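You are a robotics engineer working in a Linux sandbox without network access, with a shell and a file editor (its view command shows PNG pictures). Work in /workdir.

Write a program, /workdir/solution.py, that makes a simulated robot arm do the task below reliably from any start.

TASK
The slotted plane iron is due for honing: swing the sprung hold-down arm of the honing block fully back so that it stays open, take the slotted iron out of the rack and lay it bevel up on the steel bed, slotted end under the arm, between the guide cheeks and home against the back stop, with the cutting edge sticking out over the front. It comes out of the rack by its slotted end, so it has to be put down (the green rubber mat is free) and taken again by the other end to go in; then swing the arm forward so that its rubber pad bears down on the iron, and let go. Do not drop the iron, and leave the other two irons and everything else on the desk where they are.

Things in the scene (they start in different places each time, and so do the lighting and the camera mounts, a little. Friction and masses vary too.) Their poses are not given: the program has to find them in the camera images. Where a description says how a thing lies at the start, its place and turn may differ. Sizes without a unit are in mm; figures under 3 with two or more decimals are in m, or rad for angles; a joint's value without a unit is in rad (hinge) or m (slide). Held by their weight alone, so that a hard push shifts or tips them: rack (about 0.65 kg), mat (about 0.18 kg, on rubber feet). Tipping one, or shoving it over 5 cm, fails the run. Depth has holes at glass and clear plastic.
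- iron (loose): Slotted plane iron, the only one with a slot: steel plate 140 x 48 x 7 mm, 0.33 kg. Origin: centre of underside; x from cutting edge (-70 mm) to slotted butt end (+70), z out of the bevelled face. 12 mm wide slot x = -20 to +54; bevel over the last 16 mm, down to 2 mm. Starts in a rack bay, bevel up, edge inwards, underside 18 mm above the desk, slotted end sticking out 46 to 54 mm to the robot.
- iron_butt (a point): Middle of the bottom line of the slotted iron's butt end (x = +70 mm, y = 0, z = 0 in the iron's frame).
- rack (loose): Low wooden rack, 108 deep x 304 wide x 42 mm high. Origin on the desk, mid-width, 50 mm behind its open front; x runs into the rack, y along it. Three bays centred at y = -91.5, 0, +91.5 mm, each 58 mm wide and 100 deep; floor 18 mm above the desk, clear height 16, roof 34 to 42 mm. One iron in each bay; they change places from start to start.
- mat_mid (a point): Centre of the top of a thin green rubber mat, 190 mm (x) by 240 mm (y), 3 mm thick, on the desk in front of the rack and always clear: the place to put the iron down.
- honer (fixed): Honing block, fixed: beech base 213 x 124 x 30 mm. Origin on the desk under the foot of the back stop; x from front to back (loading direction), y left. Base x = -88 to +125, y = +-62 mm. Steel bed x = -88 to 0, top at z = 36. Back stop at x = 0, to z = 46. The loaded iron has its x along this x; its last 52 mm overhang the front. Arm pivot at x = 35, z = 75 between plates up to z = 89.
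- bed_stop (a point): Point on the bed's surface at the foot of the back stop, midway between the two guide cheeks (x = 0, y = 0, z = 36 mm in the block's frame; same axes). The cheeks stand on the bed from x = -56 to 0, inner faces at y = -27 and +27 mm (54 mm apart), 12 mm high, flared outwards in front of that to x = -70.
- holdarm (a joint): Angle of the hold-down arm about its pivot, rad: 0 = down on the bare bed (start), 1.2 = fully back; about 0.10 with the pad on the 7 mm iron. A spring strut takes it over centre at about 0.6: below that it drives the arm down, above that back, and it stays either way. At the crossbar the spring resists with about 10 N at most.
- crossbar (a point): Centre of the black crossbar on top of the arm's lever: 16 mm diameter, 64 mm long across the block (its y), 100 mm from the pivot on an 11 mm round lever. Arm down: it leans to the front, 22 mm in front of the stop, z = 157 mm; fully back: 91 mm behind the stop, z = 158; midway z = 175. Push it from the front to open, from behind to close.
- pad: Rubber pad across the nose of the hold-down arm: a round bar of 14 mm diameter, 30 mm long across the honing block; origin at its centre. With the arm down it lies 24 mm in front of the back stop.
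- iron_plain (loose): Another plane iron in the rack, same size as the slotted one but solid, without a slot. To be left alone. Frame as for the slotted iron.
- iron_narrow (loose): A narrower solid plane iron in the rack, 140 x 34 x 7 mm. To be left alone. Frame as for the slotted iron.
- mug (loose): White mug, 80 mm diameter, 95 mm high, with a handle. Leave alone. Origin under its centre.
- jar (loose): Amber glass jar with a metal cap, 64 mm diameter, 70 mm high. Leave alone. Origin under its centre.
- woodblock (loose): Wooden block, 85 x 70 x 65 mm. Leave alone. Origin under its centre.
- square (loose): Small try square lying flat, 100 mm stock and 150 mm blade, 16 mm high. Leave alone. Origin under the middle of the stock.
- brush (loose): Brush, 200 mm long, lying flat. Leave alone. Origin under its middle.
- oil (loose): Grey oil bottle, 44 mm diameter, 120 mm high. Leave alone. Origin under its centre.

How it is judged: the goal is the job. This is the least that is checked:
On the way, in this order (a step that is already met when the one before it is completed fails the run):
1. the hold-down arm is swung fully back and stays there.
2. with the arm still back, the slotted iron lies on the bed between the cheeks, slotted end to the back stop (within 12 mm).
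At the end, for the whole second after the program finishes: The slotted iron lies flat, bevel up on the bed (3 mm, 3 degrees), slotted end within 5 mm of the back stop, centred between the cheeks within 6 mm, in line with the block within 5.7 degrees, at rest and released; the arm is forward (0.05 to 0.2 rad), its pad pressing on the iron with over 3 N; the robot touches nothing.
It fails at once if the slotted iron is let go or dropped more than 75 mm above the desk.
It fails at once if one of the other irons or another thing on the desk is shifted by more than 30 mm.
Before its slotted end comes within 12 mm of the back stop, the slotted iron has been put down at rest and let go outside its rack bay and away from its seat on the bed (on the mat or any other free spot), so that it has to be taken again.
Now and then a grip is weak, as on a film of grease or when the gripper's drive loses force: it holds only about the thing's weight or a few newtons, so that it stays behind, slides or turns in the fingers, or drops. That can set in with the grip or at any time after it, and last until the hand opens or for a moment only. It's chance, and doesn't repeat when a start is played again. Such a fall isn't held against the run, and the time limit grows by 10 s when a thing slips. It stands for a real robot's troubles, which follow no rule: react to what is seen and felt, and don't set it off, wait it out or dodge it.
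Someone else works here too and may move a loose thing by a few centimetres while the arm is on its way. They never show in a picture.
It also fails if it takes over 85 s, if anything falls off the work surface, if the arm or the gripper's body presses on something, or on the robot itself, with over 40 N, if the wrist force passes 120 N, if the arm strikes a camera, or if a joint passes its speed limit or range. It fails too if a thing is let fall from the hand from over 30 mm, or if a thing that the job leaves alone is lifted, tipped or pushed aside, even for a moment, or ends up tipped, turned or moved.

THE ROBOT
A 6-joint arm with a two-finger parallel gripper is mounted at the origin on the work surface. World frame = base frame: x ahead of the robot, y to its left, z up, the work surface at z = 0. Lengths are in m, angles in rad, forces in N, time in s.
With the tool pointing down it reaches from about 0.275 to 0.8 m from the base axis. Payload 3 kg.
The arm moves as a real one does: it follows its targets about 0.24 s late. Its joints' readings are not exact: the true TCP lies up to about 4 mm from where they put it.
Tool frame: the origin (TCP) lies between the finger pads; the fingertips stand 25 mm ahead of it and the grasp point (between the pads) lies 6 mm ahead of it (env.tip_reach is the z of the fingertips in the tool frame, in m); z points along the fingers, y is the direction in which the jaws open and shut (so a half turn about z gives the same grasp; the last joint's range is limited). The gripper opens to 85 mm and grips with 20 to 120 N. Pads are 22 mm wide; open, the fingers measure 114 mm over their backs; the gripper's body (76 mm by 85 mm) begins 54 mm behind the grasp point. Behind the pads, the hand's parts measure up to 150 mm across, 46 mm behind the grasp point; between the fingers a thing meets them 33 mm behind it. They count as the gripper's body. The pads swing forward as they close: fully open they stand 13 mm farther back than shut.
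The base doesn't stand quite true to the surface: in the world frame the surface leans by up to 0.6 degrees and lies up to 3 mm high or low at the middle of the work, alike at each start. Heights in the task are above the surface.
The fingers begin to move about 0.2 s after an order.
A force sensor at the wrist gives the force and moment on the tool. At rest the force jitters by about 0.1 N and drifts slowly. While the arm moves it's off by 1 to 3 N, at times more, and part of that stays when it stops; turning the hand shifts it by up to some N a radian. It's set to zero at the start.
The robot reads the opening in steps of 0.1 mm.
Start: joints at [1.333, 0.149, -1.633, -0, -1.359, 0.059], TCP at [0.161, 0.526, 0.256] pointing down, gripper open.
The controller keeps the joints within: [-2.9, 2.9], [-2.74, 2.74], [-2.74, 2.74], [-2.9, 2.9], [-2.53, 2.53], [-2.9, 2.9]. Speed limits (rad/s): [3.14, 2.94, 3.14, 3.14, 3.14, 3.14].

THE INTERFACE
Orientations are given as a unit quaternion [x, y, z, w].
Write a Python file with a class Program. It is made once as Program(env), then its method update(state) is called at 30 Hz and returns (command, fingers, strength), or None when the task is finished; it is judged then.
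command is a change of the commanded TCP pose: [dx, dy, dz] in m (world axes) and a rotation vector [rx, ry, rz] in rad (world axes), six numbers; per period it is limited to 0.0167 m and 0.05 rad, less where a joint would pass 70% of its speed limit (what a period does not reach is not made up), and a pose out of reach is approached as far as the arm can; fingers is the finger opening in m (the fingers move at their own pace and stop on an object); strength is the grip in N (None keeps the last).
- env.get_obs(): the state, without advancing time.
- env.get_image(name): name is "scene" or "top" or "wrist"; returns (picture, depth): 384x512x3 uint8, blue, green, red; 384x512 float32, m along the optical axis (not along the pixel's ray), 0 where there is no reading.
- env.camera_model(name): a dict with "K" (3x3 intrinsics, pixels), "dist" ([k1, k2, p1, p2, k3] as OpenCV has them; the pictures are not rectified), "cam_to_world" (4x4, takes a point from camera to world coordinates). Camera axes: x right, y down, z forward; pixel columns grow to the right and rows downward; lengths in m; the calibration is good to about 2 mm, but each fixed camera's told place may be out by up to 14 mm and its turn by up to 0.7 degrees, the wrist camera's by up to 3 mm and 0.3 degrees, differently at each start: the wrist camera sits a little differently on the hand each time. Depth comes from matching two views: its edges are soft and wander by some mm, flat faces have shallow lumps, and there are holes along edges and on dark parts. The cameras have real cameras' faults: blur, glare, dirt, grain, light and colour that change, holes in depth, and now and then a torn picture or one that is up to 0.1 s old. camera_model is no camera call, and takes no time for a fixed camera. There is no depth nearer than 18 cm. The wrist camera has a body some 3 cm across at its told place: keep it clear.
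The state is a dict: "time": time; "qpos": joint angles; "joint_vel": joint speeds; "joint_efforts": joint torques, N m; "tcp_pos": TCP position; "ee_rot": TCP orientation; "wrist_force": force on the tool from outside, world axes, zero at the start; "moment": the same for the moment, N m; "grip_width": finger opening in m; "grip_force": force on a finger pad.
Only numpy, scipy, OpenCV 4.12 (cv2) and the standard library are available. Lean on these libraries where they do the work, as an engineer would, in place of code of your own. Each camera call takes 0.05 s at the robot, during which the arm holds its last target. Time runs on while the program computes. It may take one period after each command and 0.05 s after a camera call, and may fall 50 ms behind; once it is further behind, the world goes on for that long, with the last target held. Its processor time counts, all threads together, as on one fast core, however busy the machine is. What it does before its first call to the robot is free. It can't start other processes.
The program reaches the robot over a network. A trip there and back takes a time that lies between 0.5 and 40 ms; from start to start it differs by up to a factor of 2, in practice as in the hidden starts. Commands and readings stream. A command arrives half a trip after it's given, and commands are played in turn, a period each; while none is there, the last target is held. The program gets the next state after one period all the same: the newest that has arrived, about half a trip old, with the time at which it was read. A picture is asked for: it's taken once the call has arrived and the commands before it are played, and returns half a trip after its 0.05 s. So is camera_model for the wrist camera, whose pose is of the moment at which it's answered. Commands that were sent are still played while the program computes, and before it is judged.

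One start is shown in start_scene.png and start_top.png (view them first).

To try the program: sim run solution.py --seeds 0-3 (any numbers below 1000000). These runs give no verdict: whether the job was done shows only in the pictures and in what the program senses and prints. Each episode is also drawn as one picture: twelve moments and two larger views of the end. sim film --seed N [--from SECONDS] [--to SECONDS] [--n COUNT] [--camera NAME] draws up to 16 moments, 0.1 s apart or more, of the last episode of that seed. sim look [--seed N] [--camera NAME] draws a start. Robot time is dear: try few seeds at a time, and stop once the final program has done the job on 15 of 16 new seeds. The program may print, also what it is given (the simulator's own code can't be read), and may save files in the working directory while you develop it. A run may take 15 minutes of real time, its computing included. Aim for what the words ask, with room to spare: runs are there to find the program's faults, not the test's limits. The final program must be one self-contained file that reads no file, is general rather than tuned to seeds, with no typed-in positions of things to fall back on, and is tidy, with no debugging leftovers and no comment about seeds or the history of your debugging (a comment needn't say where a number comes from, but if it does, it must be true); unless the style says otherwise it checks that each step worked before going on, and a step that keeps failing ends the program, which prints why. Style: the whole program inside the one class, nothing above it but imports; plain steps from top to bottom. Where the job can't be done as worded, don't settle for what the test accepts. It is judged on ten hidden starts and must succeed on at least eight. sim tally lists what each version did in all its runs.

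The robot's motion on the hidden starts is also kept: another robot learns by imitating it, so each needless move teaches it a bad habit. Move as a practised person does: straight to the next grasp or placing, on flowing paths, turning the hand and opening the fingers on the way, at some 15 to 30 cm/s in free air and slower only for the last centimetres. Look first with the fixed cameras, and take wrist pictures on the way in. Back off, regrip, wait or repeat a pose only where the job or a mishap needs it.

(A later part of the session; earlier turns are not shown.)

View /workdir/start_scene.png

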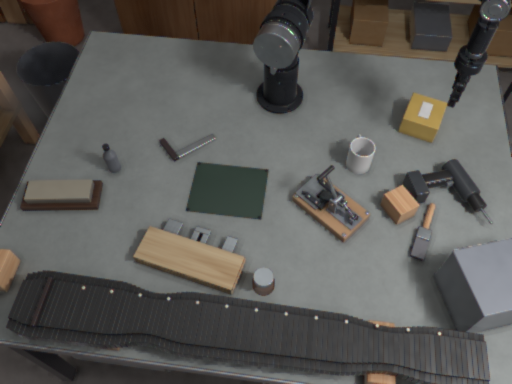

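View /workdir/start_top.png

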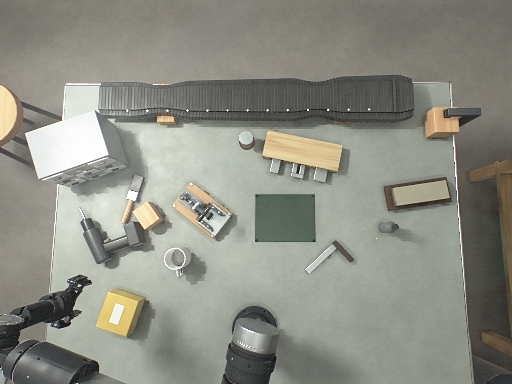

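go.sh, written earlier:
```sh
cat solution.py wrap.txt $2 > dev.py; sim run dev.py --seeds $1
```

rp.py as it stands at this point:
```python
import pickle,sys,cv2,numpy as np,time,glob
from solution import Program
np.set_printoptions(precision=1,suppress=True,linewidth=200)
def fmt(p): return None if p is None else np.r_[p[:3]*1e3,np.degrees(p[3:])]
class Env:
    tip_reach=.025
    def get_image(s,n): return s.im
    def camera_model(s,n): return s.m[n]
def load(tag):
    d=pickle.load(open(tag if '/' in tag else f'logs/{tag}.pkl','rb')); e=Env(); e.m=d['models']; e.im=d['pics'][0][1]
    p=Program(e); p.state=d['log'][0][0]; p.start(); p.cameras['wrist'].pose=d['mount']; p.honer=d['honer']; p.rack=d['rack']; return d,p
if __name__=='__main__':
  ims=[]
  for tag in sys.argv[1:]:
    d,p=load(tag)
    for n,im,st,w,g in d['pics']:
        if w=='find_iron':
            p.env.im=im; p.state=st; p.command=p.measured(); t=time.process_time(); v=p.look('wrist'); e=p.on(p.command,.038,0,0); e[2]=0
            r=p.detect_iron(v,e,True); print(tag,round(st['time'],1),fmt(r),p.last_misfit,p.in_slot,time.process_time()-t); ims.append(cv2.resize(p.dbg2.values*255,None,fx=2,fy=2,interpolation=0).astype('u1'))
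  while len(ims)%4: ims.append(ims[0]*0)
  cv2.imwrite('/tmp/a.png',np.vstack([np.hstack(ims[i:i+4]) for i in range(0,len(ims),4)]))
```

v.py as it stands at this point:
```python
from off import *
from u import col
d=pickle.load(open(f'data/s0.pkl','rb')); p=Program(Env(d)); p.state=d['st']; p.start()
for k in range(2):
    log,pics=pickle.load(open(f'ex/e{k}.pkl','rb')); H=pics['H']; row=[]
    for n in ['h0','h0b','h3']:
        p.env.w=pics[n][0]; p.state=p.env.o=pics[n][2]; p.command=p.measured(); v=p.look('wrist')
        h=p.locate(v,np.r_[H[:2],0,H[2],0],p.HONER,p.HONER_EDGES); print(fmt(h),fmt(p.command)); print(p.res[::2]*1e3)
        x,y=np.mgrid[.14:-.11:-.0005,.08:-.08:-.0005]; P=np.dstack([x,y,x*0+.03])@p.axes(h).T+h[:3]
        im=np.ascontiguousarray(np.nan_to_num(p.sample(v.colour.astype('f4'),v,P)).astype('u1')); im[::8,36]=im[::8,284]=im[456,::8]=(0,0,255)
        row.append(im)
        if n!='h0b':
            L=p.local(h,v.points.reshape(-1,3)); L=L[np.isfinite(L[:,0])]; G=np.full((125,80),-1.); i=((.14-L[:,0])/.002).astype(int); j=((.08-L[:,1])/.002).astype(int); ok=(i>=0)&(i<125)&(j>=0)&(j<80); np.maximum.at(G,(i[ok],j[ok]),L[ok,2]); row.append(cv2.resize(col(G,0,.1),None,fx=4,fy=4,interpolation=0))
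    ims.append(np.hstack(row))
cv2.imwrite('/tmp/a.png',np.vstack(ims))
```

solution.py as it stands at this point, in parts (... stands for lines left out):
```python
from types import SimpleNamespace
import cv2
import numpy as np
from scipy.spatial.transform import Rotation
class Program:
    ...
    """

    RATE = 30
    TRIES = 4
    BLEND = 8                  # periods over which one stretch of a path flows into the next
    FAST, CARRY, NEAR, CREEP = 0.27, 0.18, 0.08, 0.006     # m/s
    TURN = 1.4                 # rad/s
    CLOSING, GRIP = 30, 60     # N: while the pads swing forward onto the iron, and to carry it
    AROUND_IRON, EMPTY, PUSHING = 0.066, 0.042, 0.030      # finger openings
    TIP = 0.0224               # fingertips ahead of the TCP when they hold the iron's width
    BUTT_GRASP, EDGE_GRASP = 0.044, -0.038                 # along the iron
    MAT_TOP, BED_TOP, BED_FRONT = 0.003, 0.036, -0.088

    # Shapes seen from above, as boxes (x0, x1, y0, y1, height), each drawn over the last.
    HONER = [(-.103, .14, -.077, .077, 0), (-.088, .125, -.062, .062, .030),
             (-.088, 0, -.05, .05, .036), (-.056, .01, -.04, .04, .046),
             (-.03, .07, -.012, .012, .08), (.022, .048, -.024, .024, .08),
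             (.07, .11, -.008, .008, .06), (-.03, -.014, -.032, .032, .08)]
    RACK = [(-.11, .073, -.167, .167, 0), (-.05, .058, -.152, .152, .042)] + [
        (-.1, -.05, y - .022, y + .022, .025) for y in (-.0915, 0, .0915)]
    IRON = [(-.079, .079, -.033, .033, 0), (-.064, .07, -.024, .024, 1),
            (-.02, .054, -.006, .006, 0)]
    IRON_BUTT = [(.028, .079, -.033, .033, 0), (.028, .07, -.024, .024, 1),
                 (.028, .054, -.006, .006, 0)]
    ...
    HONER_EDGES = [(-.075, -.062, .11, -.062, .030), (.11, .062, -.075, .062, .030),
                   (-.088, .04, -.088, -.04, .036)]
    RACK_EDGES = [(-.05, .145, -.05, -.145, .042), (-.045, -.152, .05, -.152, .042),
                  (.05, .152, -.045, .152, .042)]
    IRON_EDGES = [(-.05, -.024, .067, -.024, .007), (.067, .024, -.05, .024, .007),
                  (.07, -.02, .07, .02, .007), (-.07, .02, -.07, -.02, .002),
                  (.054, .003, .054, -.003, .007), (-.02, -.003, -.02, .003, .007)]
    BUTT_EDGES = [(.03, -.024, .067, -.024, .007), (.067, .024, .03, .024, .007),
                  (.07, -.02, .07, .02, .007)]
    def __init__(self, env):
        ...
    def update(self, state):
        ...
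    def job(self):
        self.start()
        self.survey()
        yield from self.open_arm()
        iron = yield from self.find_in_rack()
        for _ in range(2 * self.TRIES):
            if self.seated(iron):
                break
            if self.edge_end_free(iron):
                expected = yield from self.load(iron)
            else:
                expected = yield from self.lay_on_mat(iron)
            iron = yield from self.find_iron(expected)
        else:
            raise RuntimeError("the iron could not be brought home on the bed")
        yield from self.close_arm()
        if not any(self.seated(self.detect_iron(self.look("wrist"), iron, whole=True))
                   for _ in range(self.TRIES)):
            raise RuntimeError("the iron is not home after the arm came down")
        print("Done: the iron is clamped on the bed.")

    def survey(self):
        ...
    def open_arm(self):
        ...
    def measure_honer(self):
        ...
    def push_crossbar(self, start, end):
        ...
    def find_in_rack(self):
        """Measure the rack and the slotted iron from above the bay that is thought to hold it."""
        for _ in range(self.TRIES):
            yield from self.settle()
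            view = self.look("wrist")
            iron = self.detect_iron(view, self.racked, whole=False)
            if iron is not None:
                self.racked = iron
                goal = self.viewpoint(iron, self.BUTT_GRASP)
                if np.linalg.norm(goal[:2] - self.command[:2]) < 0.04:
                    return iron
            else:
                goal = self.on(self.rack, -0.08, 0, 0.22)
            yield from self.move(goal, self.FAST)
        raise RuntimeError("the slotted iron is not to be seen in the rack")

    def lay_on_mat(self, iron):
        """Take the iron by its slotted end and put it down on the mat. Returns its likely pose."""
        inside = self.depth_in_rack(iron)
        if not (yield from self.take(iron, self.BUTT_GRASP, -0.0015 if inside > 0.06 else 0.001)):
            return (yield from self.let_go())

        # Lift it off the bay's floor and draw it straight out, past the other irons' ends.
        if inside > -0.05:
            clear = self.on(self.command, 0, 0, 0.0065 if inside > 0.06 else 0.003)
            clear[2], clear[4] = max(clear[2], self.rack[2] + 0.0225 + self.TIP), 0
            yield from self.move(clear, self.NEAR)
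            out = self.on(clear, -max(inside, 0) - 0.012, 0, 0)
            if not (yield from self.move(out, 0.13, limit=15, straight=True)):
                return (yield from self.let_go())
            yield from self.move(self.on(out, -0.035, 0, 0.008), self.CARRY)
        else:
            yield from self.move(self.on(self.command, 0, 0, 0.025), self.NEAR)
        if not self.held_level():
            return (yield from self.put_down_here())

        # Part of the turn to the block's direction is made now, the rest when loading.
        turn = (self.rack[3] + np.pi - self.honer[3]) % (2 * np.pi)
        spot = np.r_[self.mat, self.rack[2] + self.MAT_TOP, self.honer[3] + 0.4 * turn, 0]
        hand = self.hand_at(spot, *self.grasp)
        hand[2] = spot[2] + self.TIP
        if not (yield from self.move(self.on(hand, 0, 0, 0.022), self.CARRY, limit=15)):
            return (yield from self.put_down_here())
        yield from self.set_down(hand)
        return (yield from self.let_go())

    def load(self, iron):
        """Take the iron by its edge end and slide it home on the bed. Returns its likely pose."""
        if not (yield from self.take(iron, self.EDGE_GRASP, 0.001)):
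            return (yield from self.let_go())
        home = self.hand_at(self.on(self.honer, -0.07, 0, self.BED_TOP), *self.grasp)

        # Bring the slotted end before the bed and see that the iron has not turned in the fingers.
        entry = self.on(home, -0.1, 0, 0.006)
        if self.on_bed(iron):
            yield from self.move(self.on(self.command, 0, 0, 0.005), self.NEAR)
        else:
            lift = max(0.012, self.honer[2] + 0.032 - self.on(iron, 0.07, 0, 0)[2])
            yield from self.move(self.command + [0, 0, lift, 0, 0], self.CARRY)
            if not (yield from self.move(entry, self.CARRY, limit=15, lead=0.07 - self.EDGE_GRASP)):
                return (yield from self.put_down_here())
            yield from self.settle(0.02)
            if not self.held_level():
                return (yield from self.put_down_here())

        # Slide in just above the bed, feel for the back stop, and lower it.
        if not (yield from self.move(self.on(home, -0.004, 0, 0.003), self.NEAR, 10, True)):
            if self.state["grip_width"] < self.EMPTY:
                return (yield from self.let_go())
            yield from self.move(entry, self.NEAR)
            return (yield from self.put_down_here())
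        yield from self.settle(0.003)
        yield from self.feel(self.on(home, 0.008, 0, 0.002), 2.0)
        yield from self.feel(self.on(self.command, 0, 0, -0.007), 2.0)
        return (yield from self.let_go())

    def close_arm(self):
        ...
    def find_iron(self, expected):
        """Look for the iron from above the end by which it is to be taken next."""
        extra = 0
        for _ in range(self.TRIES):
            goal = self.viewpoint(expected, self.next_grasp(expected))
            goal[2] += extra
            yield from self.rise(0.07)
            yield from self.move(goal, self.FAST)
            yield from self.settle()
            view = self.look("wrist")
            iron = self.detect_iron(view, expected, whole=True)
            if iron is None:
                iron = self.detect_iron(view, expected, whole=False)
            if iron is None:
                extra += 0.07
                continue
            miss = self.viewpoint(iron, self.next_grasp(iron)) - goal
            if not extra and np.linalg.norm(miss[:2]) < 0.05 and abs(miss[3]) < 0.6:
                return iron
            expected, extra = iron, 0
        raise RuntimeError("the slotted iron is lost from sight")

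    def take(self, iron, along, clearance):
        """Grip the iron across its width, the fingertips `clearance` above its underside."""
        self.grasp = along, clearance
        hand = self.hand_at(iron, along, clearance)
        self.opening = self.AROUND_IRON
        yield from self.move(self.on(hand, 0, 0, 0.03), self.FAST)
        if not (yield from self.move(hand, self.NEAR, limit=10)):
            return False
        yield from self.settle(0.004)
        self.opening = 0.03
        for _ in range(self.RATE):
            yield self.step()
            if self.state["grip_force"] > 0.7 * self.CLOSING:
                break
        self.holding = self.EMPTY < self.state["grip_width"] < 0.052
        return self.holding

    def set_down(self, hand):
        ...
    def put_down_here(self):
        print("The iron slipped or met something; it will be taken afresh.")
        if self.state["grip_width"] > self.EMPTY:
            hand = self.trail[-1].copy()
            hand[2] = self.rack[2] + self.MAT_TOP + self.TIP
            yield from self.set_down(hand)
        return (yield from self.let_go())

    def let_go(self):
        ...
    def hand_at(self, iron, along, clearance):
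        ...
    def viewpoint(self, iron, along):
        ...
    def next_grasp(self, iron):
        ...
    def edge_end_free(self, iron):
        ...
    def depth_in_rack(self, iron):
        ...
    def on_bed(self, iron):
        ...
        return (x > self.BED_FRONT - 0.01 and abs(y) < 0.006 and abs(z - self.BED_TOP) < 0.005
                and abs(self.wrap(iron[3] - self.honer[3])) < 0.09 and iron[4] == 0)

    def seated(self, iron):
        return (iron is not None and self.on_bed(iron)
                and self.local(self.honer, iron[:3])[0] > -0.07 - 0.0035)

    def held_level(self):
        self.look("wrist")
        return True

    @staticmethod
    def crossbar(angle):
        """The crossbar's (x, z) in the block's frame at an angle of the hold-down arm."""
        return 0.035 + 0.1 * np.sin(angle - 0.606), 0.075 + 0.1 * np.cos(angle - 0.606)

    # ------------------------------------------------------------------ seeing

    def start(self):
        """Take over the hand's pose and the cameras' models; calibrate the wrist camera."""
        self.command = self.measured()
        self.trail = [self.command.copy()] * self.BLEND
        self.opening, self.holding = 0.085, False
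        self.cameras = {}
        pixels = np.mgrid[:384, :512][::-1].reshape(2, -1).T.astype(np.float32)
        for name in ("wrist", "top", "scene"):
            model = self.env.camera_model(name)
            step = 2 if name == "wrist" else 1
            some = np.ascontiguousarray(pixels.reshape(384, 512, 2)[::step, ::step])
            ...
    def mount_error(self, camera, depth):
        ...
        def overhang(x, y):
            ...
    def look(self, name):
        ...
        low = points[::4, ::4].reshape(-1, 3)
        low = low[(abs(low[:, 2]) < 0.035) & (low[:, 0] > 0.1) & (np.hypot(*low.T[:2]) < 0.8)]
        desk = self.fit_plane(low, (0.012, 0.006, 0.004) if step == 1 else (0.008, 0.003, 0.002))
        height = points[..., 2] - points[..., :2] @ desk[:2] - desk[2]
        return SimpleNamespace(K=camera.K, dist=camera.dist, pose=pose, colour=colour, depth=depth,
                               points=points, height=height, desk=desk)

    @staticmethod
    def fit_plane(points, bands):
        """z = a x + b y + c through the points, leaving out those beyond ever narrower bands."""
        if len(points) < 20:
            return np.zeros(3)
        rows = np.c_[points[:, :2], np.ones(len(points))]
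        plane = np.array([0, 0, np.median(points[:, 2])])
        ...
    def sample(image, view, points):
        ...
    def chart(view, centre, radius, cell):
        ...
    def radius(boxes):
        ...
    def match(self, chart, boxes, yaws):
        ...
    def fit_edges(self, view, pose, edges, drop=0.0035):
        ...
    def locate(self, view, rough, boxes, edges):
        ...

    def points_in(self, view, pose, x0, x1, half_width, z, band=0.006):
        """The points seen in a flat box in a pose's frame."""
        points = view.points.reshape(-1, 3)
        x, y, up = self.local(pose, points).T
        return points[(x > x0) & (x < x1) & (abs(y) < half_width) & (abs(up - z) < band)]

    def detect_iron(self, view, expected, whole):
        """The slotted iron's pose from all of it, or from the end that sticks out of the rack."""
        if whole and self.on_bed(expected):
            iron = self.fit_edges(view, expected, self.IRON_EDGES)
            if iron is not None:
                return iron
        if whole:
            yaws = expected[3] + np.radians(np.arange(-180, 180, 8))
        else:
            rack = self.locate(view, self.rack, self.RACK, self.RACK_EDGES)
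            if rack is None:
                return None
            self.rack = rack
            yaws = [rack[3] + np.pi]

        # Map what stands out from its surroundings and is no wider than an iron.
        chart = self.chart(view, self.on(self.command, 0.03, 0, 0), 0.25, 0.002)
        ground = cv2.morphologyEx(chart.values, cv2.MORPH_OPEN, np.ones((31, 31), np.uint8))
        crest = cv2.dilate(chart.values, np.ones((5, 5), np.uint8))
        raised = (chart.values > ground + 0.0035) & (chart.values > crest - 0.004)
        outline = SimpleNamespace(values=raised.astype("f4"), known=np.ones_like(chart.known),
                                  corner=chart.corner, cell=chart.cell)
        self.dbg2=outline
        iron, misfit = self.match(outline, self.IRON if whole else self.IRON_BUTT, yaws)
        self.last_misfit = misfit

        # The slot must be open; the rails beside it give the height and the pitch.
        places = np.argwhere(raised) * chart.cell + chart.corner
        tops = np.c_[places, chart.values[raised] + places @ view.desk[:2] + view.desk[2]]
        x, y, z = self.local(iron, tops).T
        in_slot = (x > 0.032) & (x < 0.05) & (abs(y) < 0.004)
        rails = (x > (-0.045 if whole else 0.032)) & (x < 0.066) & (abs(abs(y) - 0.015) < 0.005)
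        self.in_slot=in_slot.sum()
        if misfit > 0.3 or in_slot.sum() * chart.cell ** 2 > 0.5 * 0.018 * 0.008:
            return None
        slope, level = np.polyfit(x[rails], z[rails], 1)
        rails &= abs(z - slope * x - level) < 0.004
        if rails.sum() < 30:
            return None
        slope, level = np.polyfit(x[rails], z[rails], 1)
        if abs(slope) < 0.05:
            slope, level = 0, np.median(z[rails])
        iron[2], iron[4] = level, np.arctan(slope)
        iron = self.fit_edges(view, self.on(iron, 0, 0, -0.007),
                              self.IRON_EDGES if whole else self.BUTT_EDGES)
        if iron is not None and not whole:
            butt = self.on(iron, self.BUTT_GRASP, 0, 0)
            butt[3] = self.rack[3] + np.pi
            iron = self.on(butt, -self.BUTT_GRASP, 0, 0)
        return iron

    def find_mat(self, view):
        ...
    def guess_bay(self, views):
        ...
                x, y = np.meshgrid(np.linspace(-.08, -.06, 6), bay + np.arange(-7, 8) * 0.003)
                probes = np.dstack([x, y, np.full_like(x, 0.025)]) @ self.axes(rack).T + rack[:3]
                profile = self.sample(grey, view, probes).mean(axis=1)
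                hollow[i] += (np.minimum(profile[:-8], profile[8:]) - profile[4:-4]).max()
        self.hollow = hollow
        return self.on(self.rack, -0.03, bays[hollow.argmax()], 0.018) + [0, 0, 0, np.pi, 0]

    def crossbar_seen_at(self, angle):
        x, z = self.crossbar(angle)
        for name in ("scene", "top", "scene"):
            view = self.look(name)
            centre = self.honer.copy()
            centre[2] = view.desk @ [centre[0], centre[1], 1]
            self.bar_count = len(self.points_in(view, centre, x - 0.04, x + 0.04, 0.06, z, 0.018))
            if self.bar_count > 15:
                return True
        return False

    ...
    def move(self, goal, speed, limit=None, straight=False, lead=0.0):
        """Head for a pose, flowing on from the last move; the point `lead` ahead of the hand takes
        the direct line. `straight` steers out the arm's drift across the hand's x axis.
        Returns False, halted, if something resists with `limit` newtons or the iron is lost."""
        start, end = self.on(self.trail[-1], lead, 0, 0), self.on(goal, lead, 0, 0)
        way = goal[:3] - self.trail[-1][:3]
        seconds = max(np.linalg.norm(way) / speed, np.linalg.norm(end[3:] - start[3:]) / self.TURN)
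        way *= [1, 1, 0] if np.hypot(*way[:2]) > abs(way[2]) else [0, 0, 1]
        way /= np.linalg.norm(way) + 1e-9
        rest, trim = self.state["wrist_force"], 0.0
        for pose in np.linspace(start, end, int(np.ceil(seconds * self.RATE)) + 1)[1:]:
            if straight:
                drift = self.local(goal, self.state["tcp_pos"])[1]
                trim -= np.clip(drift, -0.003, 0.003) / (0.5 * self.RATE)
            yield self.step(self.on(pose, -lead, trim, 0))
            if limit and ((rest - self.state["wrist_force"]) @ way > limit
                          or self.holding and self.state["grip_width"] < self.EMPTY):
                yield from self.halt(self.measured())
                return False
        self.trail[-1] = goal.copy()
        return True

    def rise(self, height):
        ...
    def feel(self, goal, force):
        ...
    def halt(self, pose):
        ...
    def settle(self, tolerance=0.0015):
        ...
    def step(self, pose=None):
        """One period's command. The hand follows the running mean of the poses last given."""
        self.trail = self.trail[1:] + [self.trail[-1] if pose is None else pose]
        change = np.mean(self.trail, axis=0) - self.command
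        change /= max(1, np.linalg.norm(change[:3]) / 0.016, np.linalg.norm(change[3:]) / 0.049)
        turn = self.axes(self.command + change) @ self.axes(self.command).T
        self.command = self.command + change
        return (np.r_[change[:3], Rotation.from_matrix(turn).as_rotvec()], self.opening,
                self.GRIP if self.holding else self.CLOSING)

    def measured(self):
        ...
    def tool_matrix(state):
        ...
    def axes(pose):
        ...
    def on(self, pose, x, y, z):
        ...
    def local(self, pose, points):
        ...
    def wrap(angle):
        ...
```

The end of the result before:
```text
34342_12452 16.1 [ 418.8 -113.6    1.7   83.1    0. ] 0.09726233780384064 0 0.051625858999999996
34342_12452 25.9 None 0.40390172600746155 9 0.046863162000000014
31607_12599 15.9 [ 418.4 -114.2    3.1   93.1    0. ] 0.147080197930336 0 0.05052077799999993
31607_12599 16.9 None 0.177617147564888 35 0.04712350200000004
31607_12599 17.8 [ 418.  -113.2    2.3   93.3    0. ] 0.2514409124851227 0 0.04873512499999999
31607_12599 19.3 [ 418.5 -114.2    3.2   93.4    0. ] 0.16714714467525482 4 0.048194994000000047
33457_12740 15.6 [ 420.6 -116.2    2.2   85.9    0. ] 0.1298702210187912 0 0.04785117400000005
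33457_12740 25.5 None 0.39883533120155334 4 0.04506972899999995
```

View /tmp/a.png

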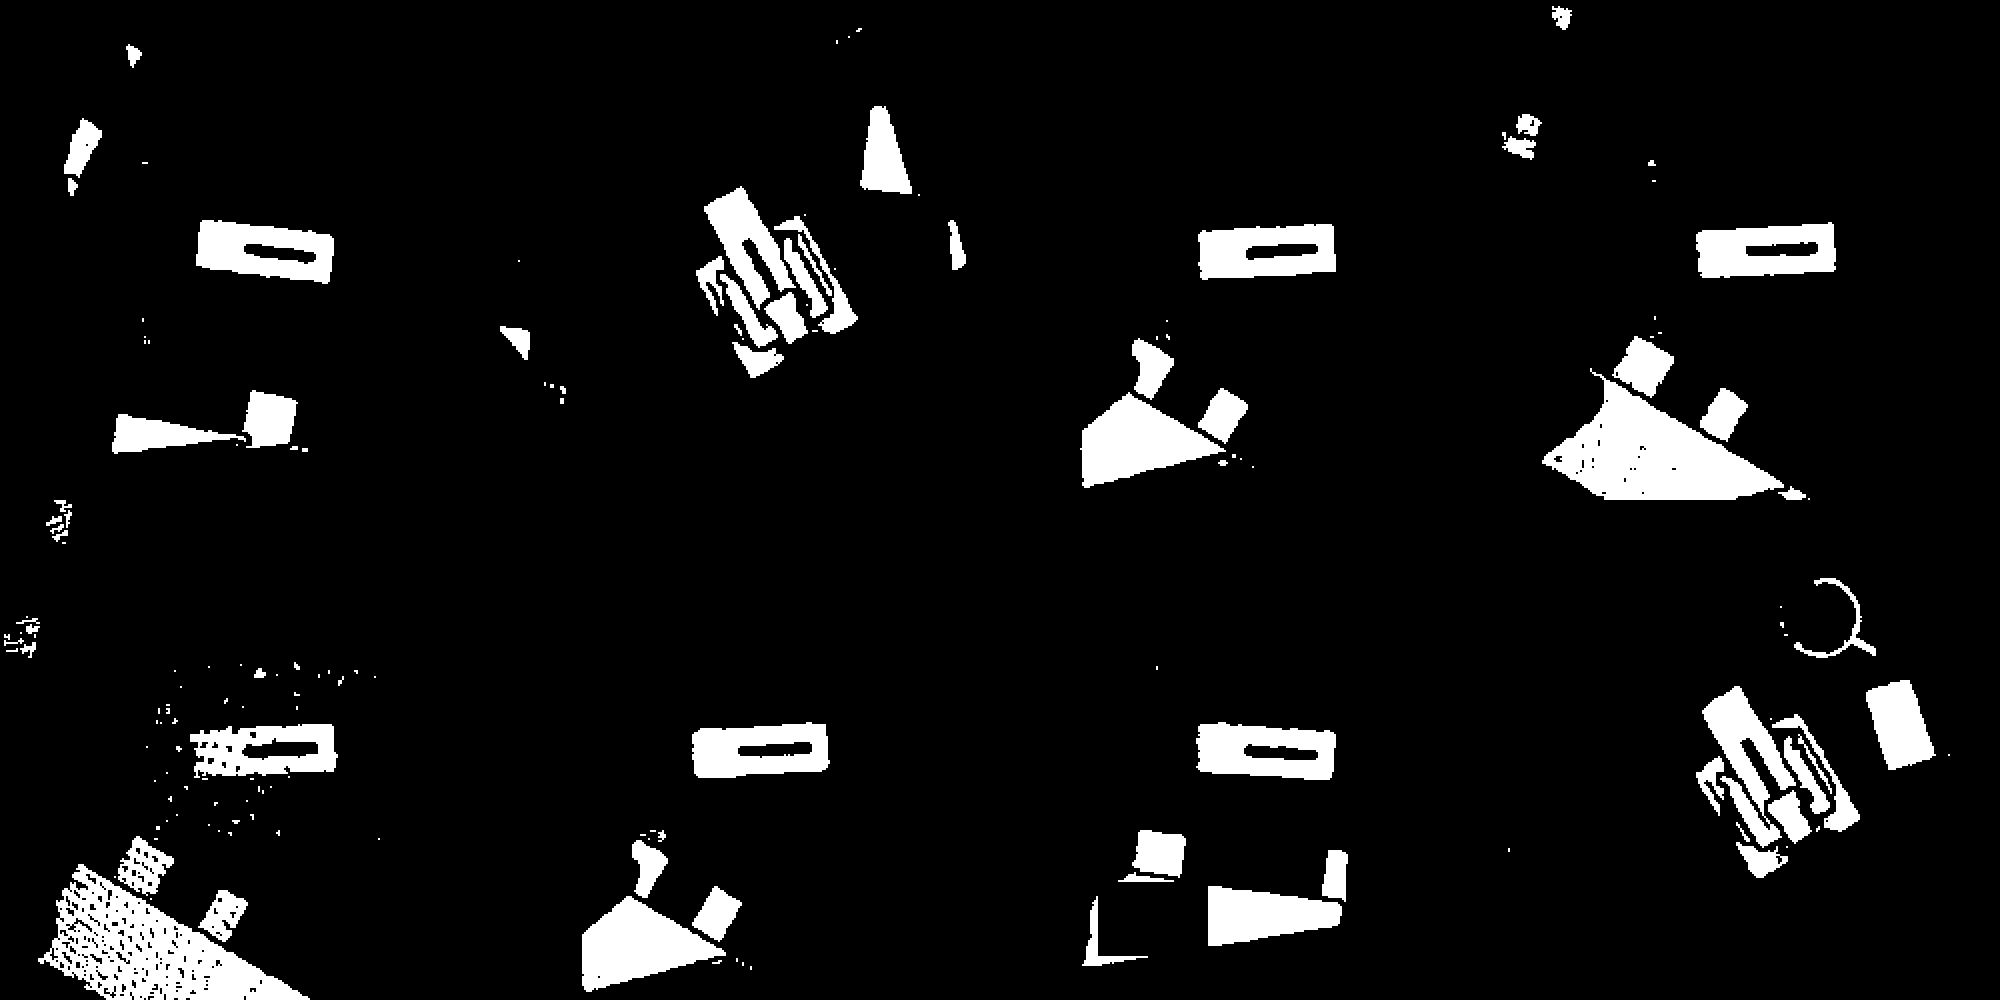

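```bash
cd /workdir; python3 - <<'E'
s=open('solution.py').read()
def rep(a,b,new):
    global s
    i=s.index(a); j=s.index(b,i); s=s[:i]+new+s[j:]
s=s.replace("    CLOSING, GRIP = 30, 60     # N: while the pads swing forward onto the iron, and to carry it\n","    GRIP = 40                  # N\n")
s=s.replace("0.7 * self.CLOSING","0.7 * self.GRIP")
s=s.replace("        return (np.r_[change[:3], Rotation.from_matrix(turn).as_rotvec()], self.opening,\n                self.GRIP if self.holding else self.CLOSING)","        return np.r_[change[:3], Rotation.from_matrix(turn).as_rotvec()], self.opening, self.GRIP")
rep("        inside = self.depth_in_rack(iron)\n","        yield from self.set_down(hand)\n",'''        inside = self.depth_in_rack(iron)
        in_bay = inside > 0 and iron[4] == 0
        if not (yield from self.take(iron, self.BUTT_GRASP, -0.0015 if in_bay else 0.001)):
            return (yield from self.let_go())

        # Lift it off the bay's floor (the arm sags some 5 mm as it draws back) and draw it
        # straight out, past the other irons' ends.
        lifted = self.command.copy()
        lifted[2] = (iron[2] if in_bay else self.rack[2] + 0.018) + self.TIP + 0.008
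        lifted[4] = 0
        yield from self.move(lifted, 0.04 if inside > 0 else self.NEAR)
        if inside > -0.04:
            out = self.on(lifted, -max(inside, 0) - 0.012, 0, 0)
            if not (yield from self.move(out, 0.13, limit=15, straight=True)):
                return (yield from self.let_go())
            yield from self.move(self.on(out, -0.035, 0, 0.005), self.CARRY)

        # Part of the turn to the block's direction is made now, the rest when loading.
        turn = (self.rack[3] + np.pi - self.honer[3]) % (2 * np.pi)
        spot = np.r_[self.mat, self.rack[2] + self.MAT_TOP, self.honer[3] + 0.4 * turn, 0]
        hand = self.hand_at(spot, self.BUTT_GRASP, 0)
        above = self.on(hand, 0, 0, 0.022)
        if not ((yield from self.move(0.75 * self.trail[-1] + 0.25 * above, self.CARRY, limit=15))
                and self.held_level() and (yield from self.move(above, self.CARRY, limit=15))):
            return (yield from self.put_down_here())
''')
rep("    def held_level","    @staticmethod\n    def crossbar","")
rep("    def detect_iron","        # The slot must be open",'''    def detect_on_bed(self, view):
        """The iron's pose if it lies flat on the bed, from the part that overhangs; else None."""
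        overhang = self.points_in(view, self.honer, -0.2, -0.095, 0.015, self.BED_TOP + 0.004)
        if len(overhang) < 100:
            return None
        edge = np.percentile(self.local(self.honer, overhang)[:, 0], 1)
        iron = self.on(self.honer, edge + 0.07, 0, self.BED_TOP)
        for x in (-0.05, -0.01):
            face = self.points_in(view, iron, x, x + 0.015, 0.02, 0.007, 0.003)
            if len(face) < 40:
                return None
        return self.fit_edges(view, iron, self.IRON_EDGES)

    def detect_iron(self, view, whole):
        """The slotted iron's pose from all of it, or from the end that sticks out of the rack."""
        # Map what stands out from its surroundings and is no wider than an iron.
        chart = self.chart(view, self.on(self.command, 0.03, 0, 0), 0.25, 0.002)
        ground = cv2.morphologyEx(chart.values, cv2.MORPH_CLOSE, np.ones((7, 7), np.uint8))
        ground = cv2.morphologyEx(ground, cv2.MORPH_OPEN, np.ones((31, 31), np.uint8))
        crest = cv2.dilate(chart.values, np.ones((5, 5), np.uint8))
        raised = (chart.values > ground + 0.0035) & (chart.values > crest - 0.004)
        outline = SimpleNamespace(values=raised.astype("f4"), known=np.ones_like(chart.known),
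                                  corner=chart.corner, cell=chart.cell)
        self.dbg2=outline
        if whole:
            rough, _ = self.match(outline, self.IRON, np.radians(np.arange(0, 360, 15)))
            yaws = rough[3] + np.radians(np.add.outer([0, 180], np.arange(-9, 10, 3))).ravel()
            iron, misfit = self.match(outline, self.IRON, yaws)
        else:
            rack = self.locate(view, self.rack, self.RACK, self.RACK_EDGES)
            if rack is None:
                return None
            self.rack = rack
            iron, misfit = self.match(outline, self.IRON_BUTT, [rack[3] + np.pi])
        self.last_misfit = misfit

''')
s=s.replace('''    def crossbar_seen_at''','''    def held_level(self):
        """False if the held iron's long edges show in the picture where a drooping one's would."""
        colour, _ = self.env.get_image("wrist")
        grey = cv2.GaussianBlur(np.log(colour.astype("f4") + 16), (0, 0), 1.2)
        contrast = np.sqrt(abs(cv2.Sobel(grey, -1, 1, 0)).max(axis=2))
        along, clearance = self.grasp
        droops = np.radians(np.arange(0, 36, 1.5))[:, None]
        score = 0
        for y, ends in ((-0.024, (-0.054, 0.07)), (-0.006, (-0.02, 0.054)), (0.006, (-0.02, 0.054))):
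            ahead = np.linspace(0.025, np.sign(-along) * (ends[int(along < 0)] - along), 40)
            points = np.dstack(np.broadcast_arrays(
                ahead * np.cos(droops), y, self.TIP + clearance - 0.007 + ahead * np.sin(droops)))
            score += np.nanmean(self.sample(contrast, self.cameras["wrist"], points), axis=1)
        self.score = score
        return score[:3].max() > 0.85 * score.max()

    def crossbar_seen_at''')
s=s.replace("self.detect_iron(view, self.racked, whole=False)","self.detect_iron(view, whole=False)")
s=s.replace('''        if not any(self.seated(self.detect_iron(self.look("wrist"), iron, whole=True))
                   for _ in range(self.TRIES)):''','''        if not any(self.seated(self.detect_on_bed(self.look("wrist"))) for _ in range(self.TRIES)):''')
s=s.replace('''            iron = self.detect_iron(view, expected, whole=True)
            if iron is None:
                iron = self.detect_iron(view, expected, whole=False)
''','''            iron = self.detect_on_bed(view)
            for whole in (False, True) if self.depth_in_rack(expected) > 0 else (True, False):
                if iron is None:
                    iron = self.detect_iron(view, whole)
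''')
open('solution.py','w').write(s)
s=open('rp.py').read()
s=s.replace("r=p.detect_iron(v,e,True);","r=p.detect_iron(v,True); b=p.detect_on_bed(v); print('  bed',None if b is None else (p.local(p.honer,b[:3])*1e3,np.degrees(b[3]-p.honer[3])));")
s=s.replace("        if w=='find_iron':","        if w=='held_level':\n            p.env.im=im; p.grasp=g; print(tag,round(st['time'],1),p.held_level(),(p.score/p.score.max()*100).astype(int))\n        if w=='find_iron':")
open('rp.py','w').write(s)
s=open('wrap.txt').read()
s=s.replace("    find_in_rack=","    held_level=lambda s: str((s.score/s.score.max()*100).astype(int).tolist()),\n    find_in_rack=")
s=s.replace("Program.detect_iron = _det","""Program.detect_iron = _det
_b = Base.detect_on_bed
def _bed(s, *a):
    r = _b(s, *a)
    if r is not None: s.ev_last = r; print('   on bed', np.round(s.local(s.honer, r[:3])*1e3, 1).tolist(), round(float(np.degrees(s.wrap(r[3]-s.honer[3]))), 1))
    return r
Program.detect_on_bed = _bed""").replace("k, a[2:])","k, a[1:], getattr(s,'last_misfit',0))")
open('wrap.txt','w').write(s)
E
OMP_NUM_THREADS=1 python3 rp.py 34342_12452 31607_12599 33457_12740
```

```text
34342_12452 9.9 False [ 59  65  74  86  96 100  99  98  97  92  85  76  70  64  59  52  45  38  32  28  25  24  23  23]
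  bed None
34342_12452 16.1 [ 418.8 -113.6    1.7   83.1    0. ] 0.06633029878139496 0 0.04588514100000002
34342_12452 20.2 True [ 89  99 100  89  72  69  70  68  64  60  57  54  51  48  46  45  44  44  43  43  41  40  40  40]
  bed (array([-68.7,   1.3,  36. ]), np.float64(-0.24358359239000948))
34342_12452 25.9 None 0.5883200764656067 11 0.04454309900000003
31607_12599 9.9 True [ 95 100  94  85  75  66  58  51  45  41  37  35  34  33  33  33  33  33  33  33  33  32  32  31]
  bed None
31607_12599 15.9 [ 418.5 -114.2    3.1   93.1    0. ] 0.07426117360591888 0 0.04372668599999996
  bed None
31607_12599 16.9 [ 418.4 -113.5    2.8   93.3    0. ] 0.0454217754304409 0 0.04249535500000001
  bed None
31607_12599 17.8 [ 418.  -113.2    2.4   93.3    0. ] 0.13121871650218964 0 0.04207838499999994
  bed None
31607_12599 19.3 [ 418.5 -114.2    3.2   93.4    0. ] 0.06488833576440811 0 0.042649235999999924
33457_12740 9.4 True [ 61  72  86  98 100  94  92  88  82  76  68  60  52  45  40  36  34  32  32  32  33  33  33  33]
  bed None
33457_12740 15.6 [ 420.6 -116.2    2.2   85.9    0. ] 0.09156452864408493 1 0.04858590600000001
33457_12740 19.7 True [ 87 100  99  86  74  68  62  59  56  53  52  51  49  47  45  44  43  43  43  42  42  42  41  40]
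  bed (array([-69.2,  -0.1,  36. ]), np.float64(0.19821812215264625))
33457_12740 25.5 None 0.4671480059623718 0 0.04812357300000003
```

```bash
cd /workdir; cat > hv.py <<'E'
from rp import *
ims=[]
for tag in sys.argv[1:]:
    d,p=load(tag); c=p.cameras['wrist']
    for n,im,st,w,g in d['pics']:
        if w=='held_level':
            p.env.im=im; p.grasp=g; ok=p.held_level(); o=cv2.resize(im[0][:340,90:300],None,fx=2.3,fy=2.3,interpolation=cv2.INTER_CUBIC)
            for y in(-.024,-.006,.006,.024):
                for x in np.arange(-.07,.0701,.01):
                    P=np.array([np.sign(-g[0])*(x-g[0]),y,p.TIP+g[1]-.007]); q=(P-c.pose[:3,3])@c.pose[:3,:3]; uv=cv2.projectPoints(q,np.zeros(3),np.zeros(3),c.K,c.dist)[0].ravel()
                    cv2.circle(o,tuple(((uv-[90,0]+.5)*2.3).astype(int)),2,(0,0,255),-1)
            cv2.putText(o,f'{tag} {ok} {p.score.argmax()*1.5}',(5,20),0,.6,(255,0,0),2); ims.append(o)
while len(ims)%4: ims.append(ims[0]*0)
cv2.imwrite('/tmp/a.png',np.vstack([np.hstack(ims[i:i+4]) for i in range(0,len(ims),4)]))
E
python3 hv.py 34342_12452 31607_12599 33457_12740
```

View /tmp/a.png

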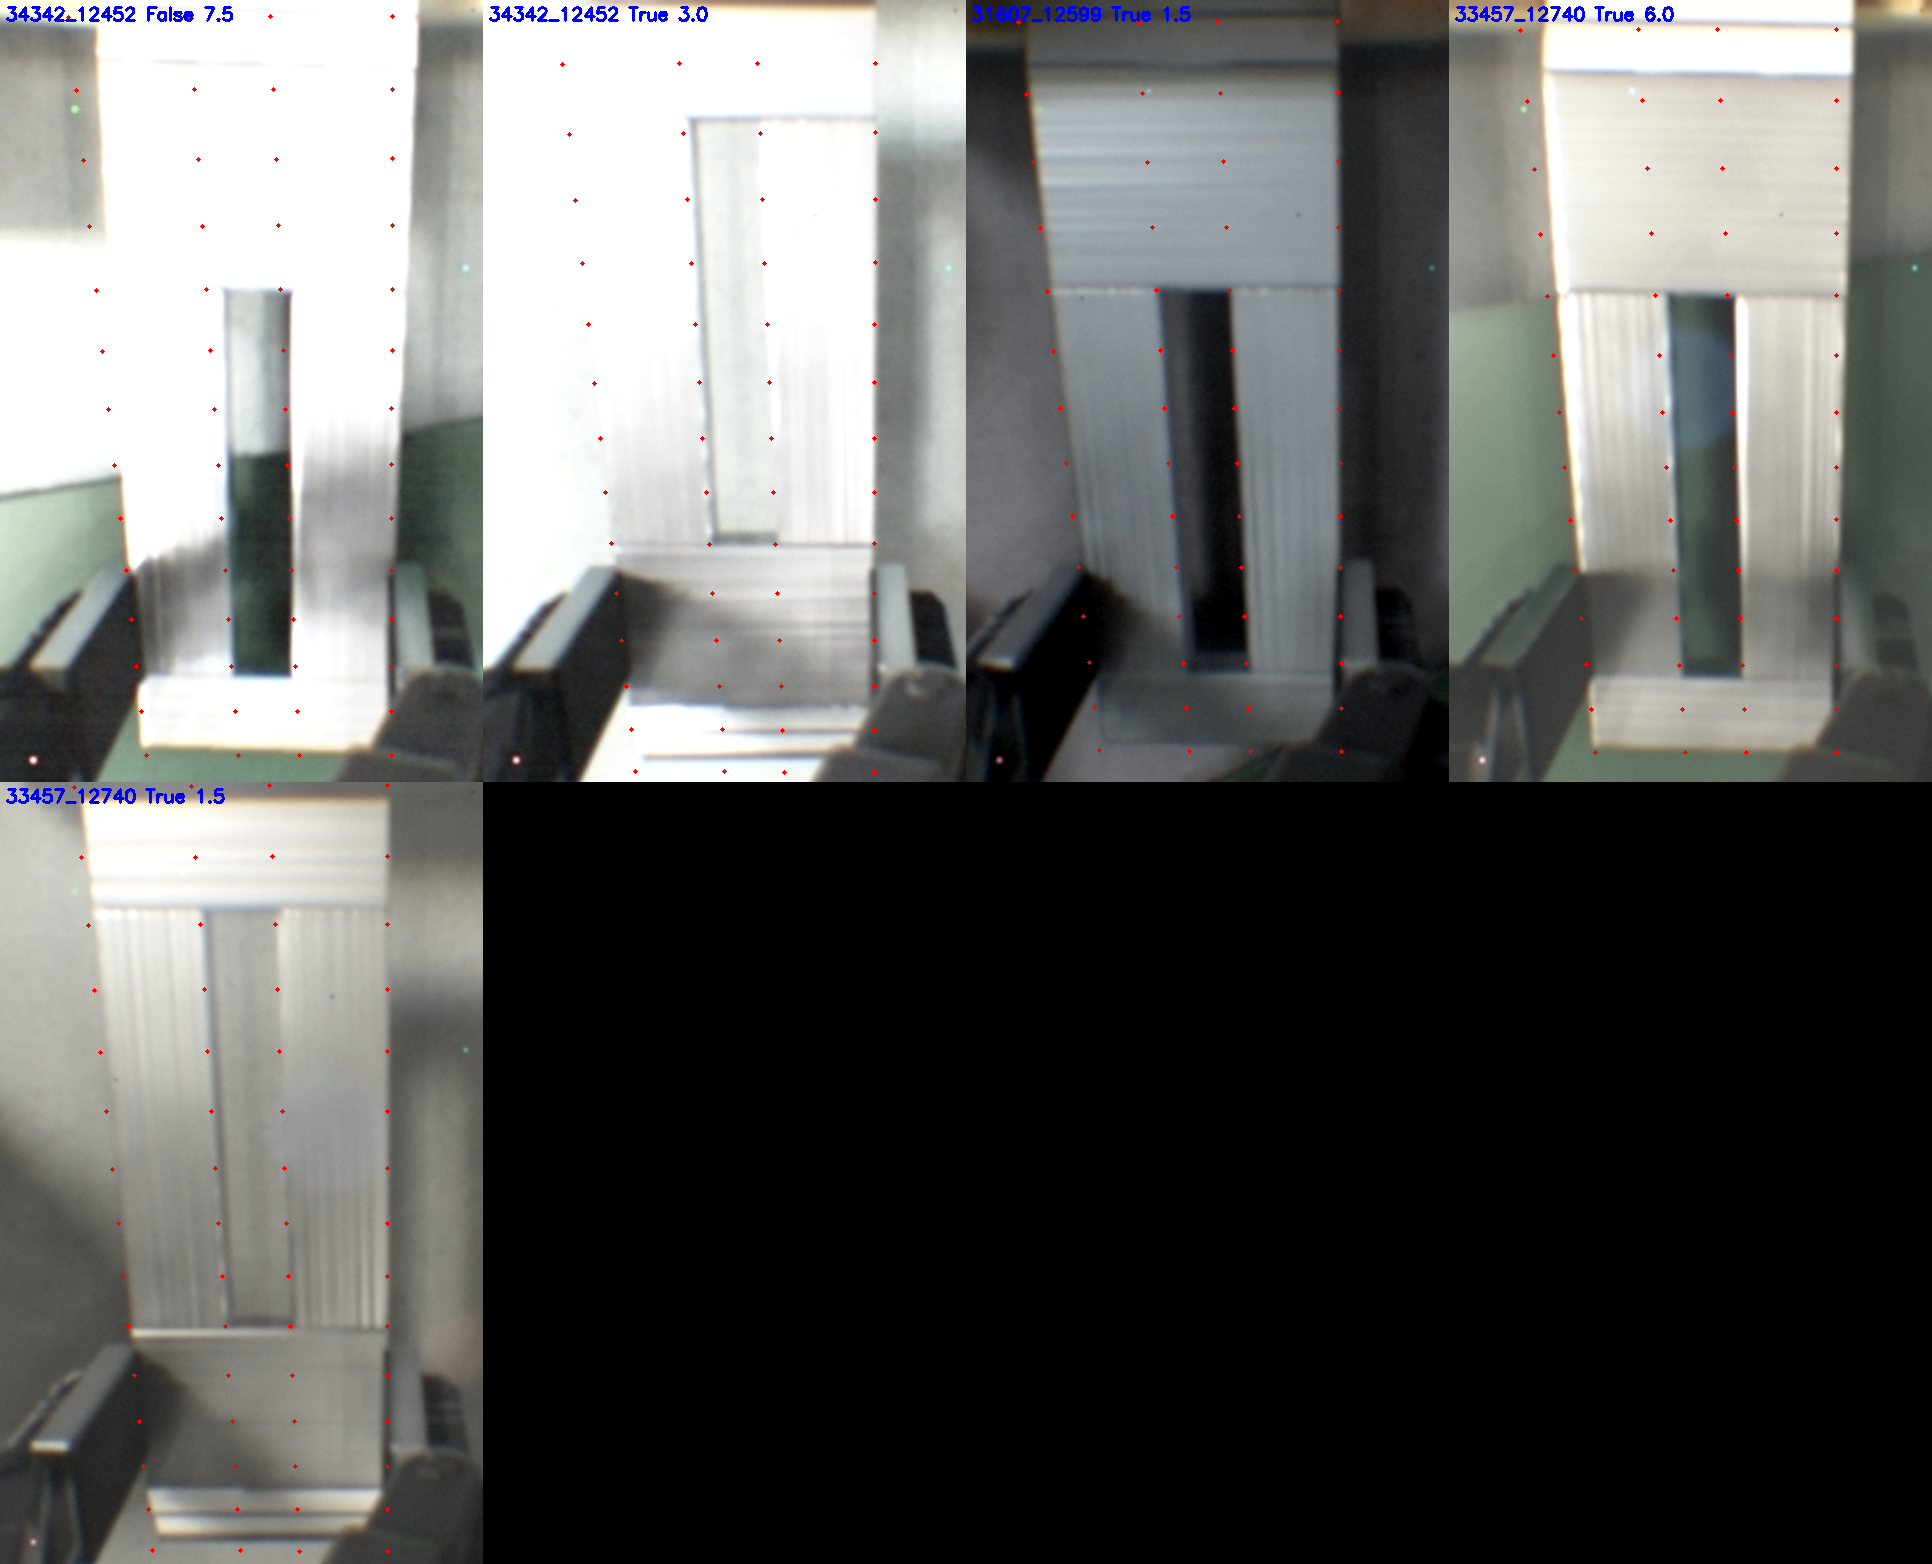

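```bash
cd /workdir; python3 - <<'E'
s=open('solution.py').read()
def rep(a,b,new):
    global s
    i=s.index(a); j=s.index(b,i); s=s[:i]+new+s[j:]
rep("        droops = np.radians","    def crossbar_seen_at",'''        droop, skew = np.radians(np.mgrid[0:36:1.5, -4:4.1:0.5].reshape(2, -1, 1))
        plate, slot = (0.07 - along, 0.054 - along) if along < 0 else (along + 0.054, along + 0.02)
        score = 0
        for y, length in ((-0.024, plate), (-0.006, slot), (0.006, slot), (0.024, plate)):
            ahead = np.linspace(0.025, length, 30)
            points = np.dstack([ahead * np.cos(droop), y + ahead * skew,
                                self.TIP + clearance - 0.007 + ahead * np.sin(droop)])
            score += np.nanmean(self.sample(contrast, self.cameras["wrist"], points), axis=1)
        self.score = score.reshape(24, -1).max(axis=1)
        return score[droop.ravel() < np.radians(4)].max() > 0.88 * score.max()

''')
rep("        rest, trim = self.state","            if limit and",'''        rest, trim = self.state["wrist_force"], np.zeros(5)
        for pose in np.linspace(start, end, int(np.ceil(seconds * self.RATE)) + 1)[1:]:
            if straight:
                drift = np.clip(self.local(goal, self.state["tcp_pos"])[1], -0.004, 0.004)
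                steer = self.on(goal, 0, -drift / (0.4 * self.RATE), 0) - goal
                self.trail, trim = [past + steer for past in self.trail], trim + steer
            yield self.step(self.on(pose, -lead, 0, 0) + trim)
''')
s=s.replace("self.move(out, 0.13,","self.move(out, 0.11,")
s=s.replace("self.on(home, -0.004, 0, 0.003)","self.on(home, -0.002, 0, 0.0025)").replace("self.on(home, 0.008, 0, 0.002)","self.on(home, 0.011, 0, 0.002)")
open('solution.py','w').write(s)
E
OMP_NUM_THREADS=1 python3 rp.py 34342_12452 31607_12599 33457_12740 | grep -E 'True|False'; sh go.sh 1,3,4,5 || sh go.sh 3-6
```

```text
34342_12452 9.9 True [100  95  90  85  80  77  74  72  71  70  70  69  69  67  68  66  66  65  64  64  63  63  62  63]
34342_12452 20.2 True [ 95  99 100  93  90  83  83  82  80  78  76  75  73  73  73  74  74  74  74  75  75  77  77  78]
31607_12599 9.9 True [ 96 100  96  93  88  84  80  76  72  69  67  65  64  62  60  59  58  57  55  53  52  52  52  51]
33457_12740 9.4 True [100  97  95  89  83  79  76  73  72  70  70  69  69  69  69  68  67  67  66  65  64  63  62  62]
33457_12740 19.7 True [ 93  99 100  95  91  83  77  74  71  69  69  67  66  64  63  63  62  61  61  61  61  61  61  61]
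seed 1: ran (12.61 s, 0.07 s of it while the program computed)
  peaks (forces smoothed over 0.04 s; joint_speed as a share of its limit): {'wrist_N': 17.39, 'joint_speed': 0.33}
  printed:
      0.0-  3.3 measure_honer None [604.4, 123.7, -2.7, 55.6, 0.0] mount [2.3 2.2 0.1]
      3.3-  5.0 push_crossbar None F18 
      6.2-  6.2 crossbar_seen_at True 
       no iron {'whole': False} () 0.2511737048625946
       no iron {'whole': False} () 0.30607470870018005
       no iron {'whole': False} () 0.24355971813201904
    Stopped: the slotted iron is not to be seen in the rack
    log 31607_12599
seed 3: ran (29.8 s, 0.07 s of it while the program computed)
  peaks (forces smoothed over 0.04 s; joint_speed as a share of its limit): {'wrist_N': 27.31, 'joint_speed': 0.46}
  printed:
      0.0-  3.0 measure_honer None [580.2, 209.7, -2.6, 44.8, 0.0] mount [1.2 0.2 0.5]
      3.0-  4.7 push_crossbar None F20 
      6.2-  6.2 crossbar_seen_at True 
      6.2-  7.0 find_in_rack [608.3, -142.0, 18.1, 175.9, 0.0] rack [630.4, -234.7, -1.5, -4.1, 0.0]
      7.0-  8.5 take True [564.7, -138.7, 40.0, -4.1, 0.1] w 46.4 f 44
     10.2- 10.2 held_level True [96, 100, 99, 96, 92, 88, 84, 80, 77, 74, 72, 70, 70, 68, 68, 67, 66, 65, 65, 63, 62, 59, 56, 53]
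     11.8- 12.4 feel True F7 [417.5, -77.6, 25.7, -82.8, 0.0] inhoner [-317.8  -89.2   28.2]
      7.0- 12.7 lay_on_mat [423.0, -121.7, 5.4, 97.2, -0.0] F18 
     12.7- 15.9 find_iron [423.1, -115.4, 3.8, 97.3, 0.0] F3 inhoner [-340.5 -119.9    6.4]
     15.9- 17.5 take True [428.2, -153.2, 28.4, 97.4, 0.0] w 46.3 f 40
     19.5- 19.5 held_level True [91, 96, 100, 98, 95, 87, 81, 80, 79, 77, 74, 72, 69, 68, 67, 66, 64, 63, 62, 61, 60, 59, 58, 58]
     21.2- 22.1 feel True [504.5, 135.1, 59.6, 44.8, 0.0] inhoner [-106.2    0.4   62.2]
     22.1- 22.9 feel True F6 [504.8, 135.0, 58.5, 44.8, -0.0] inhoner [-1.061e+02  1.000e-01  6.110e+01]
     15.9- 23.1 load [531.4, 161.2, 35.7, 44.8, 0.0] F28 
       on bed [-68.9, 0.8, 36.0] -0.2
     23.1- 24.4 find_iron [530.8, 161.8, 33.4, 44.6, 0.0] F3 inhoner [-68.9   0.8  36. ]
     25.4- 26.9 push_crossbar None F10 
     28.4- 28.4 crossbar_seen_at True 
     24.4- 28.4 close_arm None F10 
       on bed [-68.4, 0.8, 36.0] -0.3
    Done: the iron is clamped on the bed.
    log 34666_12733
seed 4: ran (29.59 s, 0.05 s of it while the program computed)
  peaks (forces smoothed over 0.04 s; joint_speed as a share of its limit): {'wrist_N': 27.08, 'joint_speed': 0.49}
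  printed:
      0.0-  2.8 measure_honer None [459.3, 168.9, -3.0, 42.8, 0.0] mount [ 0.1  0.1 -2.5]
      2.8-  4.5 push_crossbar None F27 
      6.1-  6.1 crossbar_seen_at True 
      6.1-  6.8 find_in_rack [659.1, -186.4, 17.6, 172.0, 0.0] rack [689.8, -188.2, -1.4, -8.0, 0.0]
      6.8-  8.3 take True [615.8, -180.1, 39.5, -8.0, 0.1] w 46.5 f 45
     10.0- 10.0 held_level True [96, 100, 97, 95, 89, 83, 78, 75, 72, 69, 67, 65, 63, 61, 60, 58, 55, 52, 51, 50, 49, 49, 49, 48]
     11.6- 12.3 feel True F9 [418.4, -75.8, 24.9, -85.6, 0.0] inhoner [-196.2 -151.8   28. ]
      6.8- 12.6 lay_on_mat [421.5, -120.2, 4.6, 94.5, -0.0] F18 
     12.6- 15.8 find_iron [422.1, -115.7, 3.0, 94.9, 0.0] F4 inhoner [-220.5 -183.6    6.1]
     15.8- 17.4 take True [425.8, -153.3, 27.6, 94.9, 0.1] w 46.4 f 40
     19.4- 19.4 held_level True [92, 96, 100, 96, 94, 88, 82, 80, 79, 77, 75, 72, 70, 68, 67, 64, 63, 61, 61, 60, 59, 58, 57, 56]
     21.1- 22.1 feel True F4 [381.7, 97.3, 59.0, 42.8, 0.0] inhoner [-1.056e+02  1.000e-01  6.210e+01]
     22.1- 22.8 feel True F7 [381.7, 97.4, 58.2, 42.8, -0.0] inhoner [-105.5    0.2   61.2]
     15.8- 23.0 load [409.3, 122.6, 35.4, 42.8, 0.0] F25 
       on bed [-68.3, 1.2, 36.0] 0.2
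     23.0- 24.3 find_iron [408.3, 123.4, 33.0, 43.0, 0.0] F8 inhoner [-68.3   1.2  36. ]
     25.2- 26.8 push_crossbar None F9 
     28.1- 28.1 crossbar_seen_at True 
     24.3- 28.1 close_arm None F9 
       on bed [-68.1, 1.1, 36.0] -0.6
    Done: the iron is clamped on the bed.
    log 31877_12599
seed 5: ran (29.49 s, 0.07 s of it while the program computed)
  peaks (forces smoothed over 0.04 s; joint_speed as a share of its limit): {'wrist_N': 26.75, 'joint_speed': 0.46}
  printed:
      0.0-  3.3 measure_honer None [589.5, 141.2, -3.3, 55.0, 0.0] mount [-1.3 -0.6 -1.6]
      3.3-  5.0 push_crossbar None F16 
      5.9-  5.9 crossbar_seen_at True 
      5.9-  6.9 find_in_rack [629.8, -47.8, 15.9, 167.9, 0.0] rack [640.9, -147.2, -1.2, -12.1, 0.0]
      6.9-  8.5 take True [587.0, -38.5, 37.8, -12.1, 0.1] w 46.8 f 31
     10.1- 10.1 held_level True [97, 100, 97, 94, 90, 85, 82, 78, 75, 72, 69, 67, 66, 65, 64, 63, 62, 61, 60, 59, 59, 59, 58, 58]
     11.7- 12.6 feel True F15 [410.2, -75.7, 24.4, -79.8, 0.1] inhoner [-280.6   22.3   27.7]
      6.9- 12.9 lay_on_mat [417.7, -119.0, 4.0, 100.1, -0.0] F21 
     12.9- 16.0 find_iron [417.4, -113.8, 2.8, 99.3, 0.0] inhoner [-307.6   -5.5    6.1]
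     16.0- 17.7 take True [423.9, -151.0, 27.2, 99.3, 0.1] w 46.8 f 29
     19.2- 19.2 held_level True [94, 96, 100, 97, 96, 93, 89, 86, 82, 80, 76, 74, 72, 71, 69, 69, 68, 67, 67, 66, 66, 66, 65, 66]
     20.9- 21.8 feel True [528.4, 54.2, 59.0, 55.0, 0.0] inhoner [-1.064e+02  1.000e-01  6.230e+01]
     21.8- 22.5 feel True F10 [528.4, 54.3, 57.9, 54.9, -0.0] inhoner [-1.063e+02  1.000e-01  6.110e+01]
     16.0- 22.8 load [550.0, 84.8, 35.1, 55.0, 0.0] F27 
       on bed [-69.5, 0.8, 36.0] -0.2
     22.8- 24.1 find_iron [548.9, 84.8, 32.7, 54.7, 0.0] F3 inhoner [-69.5   0.8  36. ]
     25.1- 26.7 push_crossbar None F10 
     28.0- 28.0 crossbar_seen_at True 
     24.1- 28.0 close_arm None F11 
       on bed [-68.4, 0.9, 36.0] -0.1
    Done: the iron is clamped on the bed.
    log 33014_12497
seed 1 drawn, picture: /workdir/pics/film_19_1.png
seed 3 drawn, picture: /workdir/pics/film_19_3.png
seed 4 drawn, picture: /workdir/pics/film_19_4.png
seed 5 drawn, picture: /workdir/pics/film_19_5.png
4 run
```

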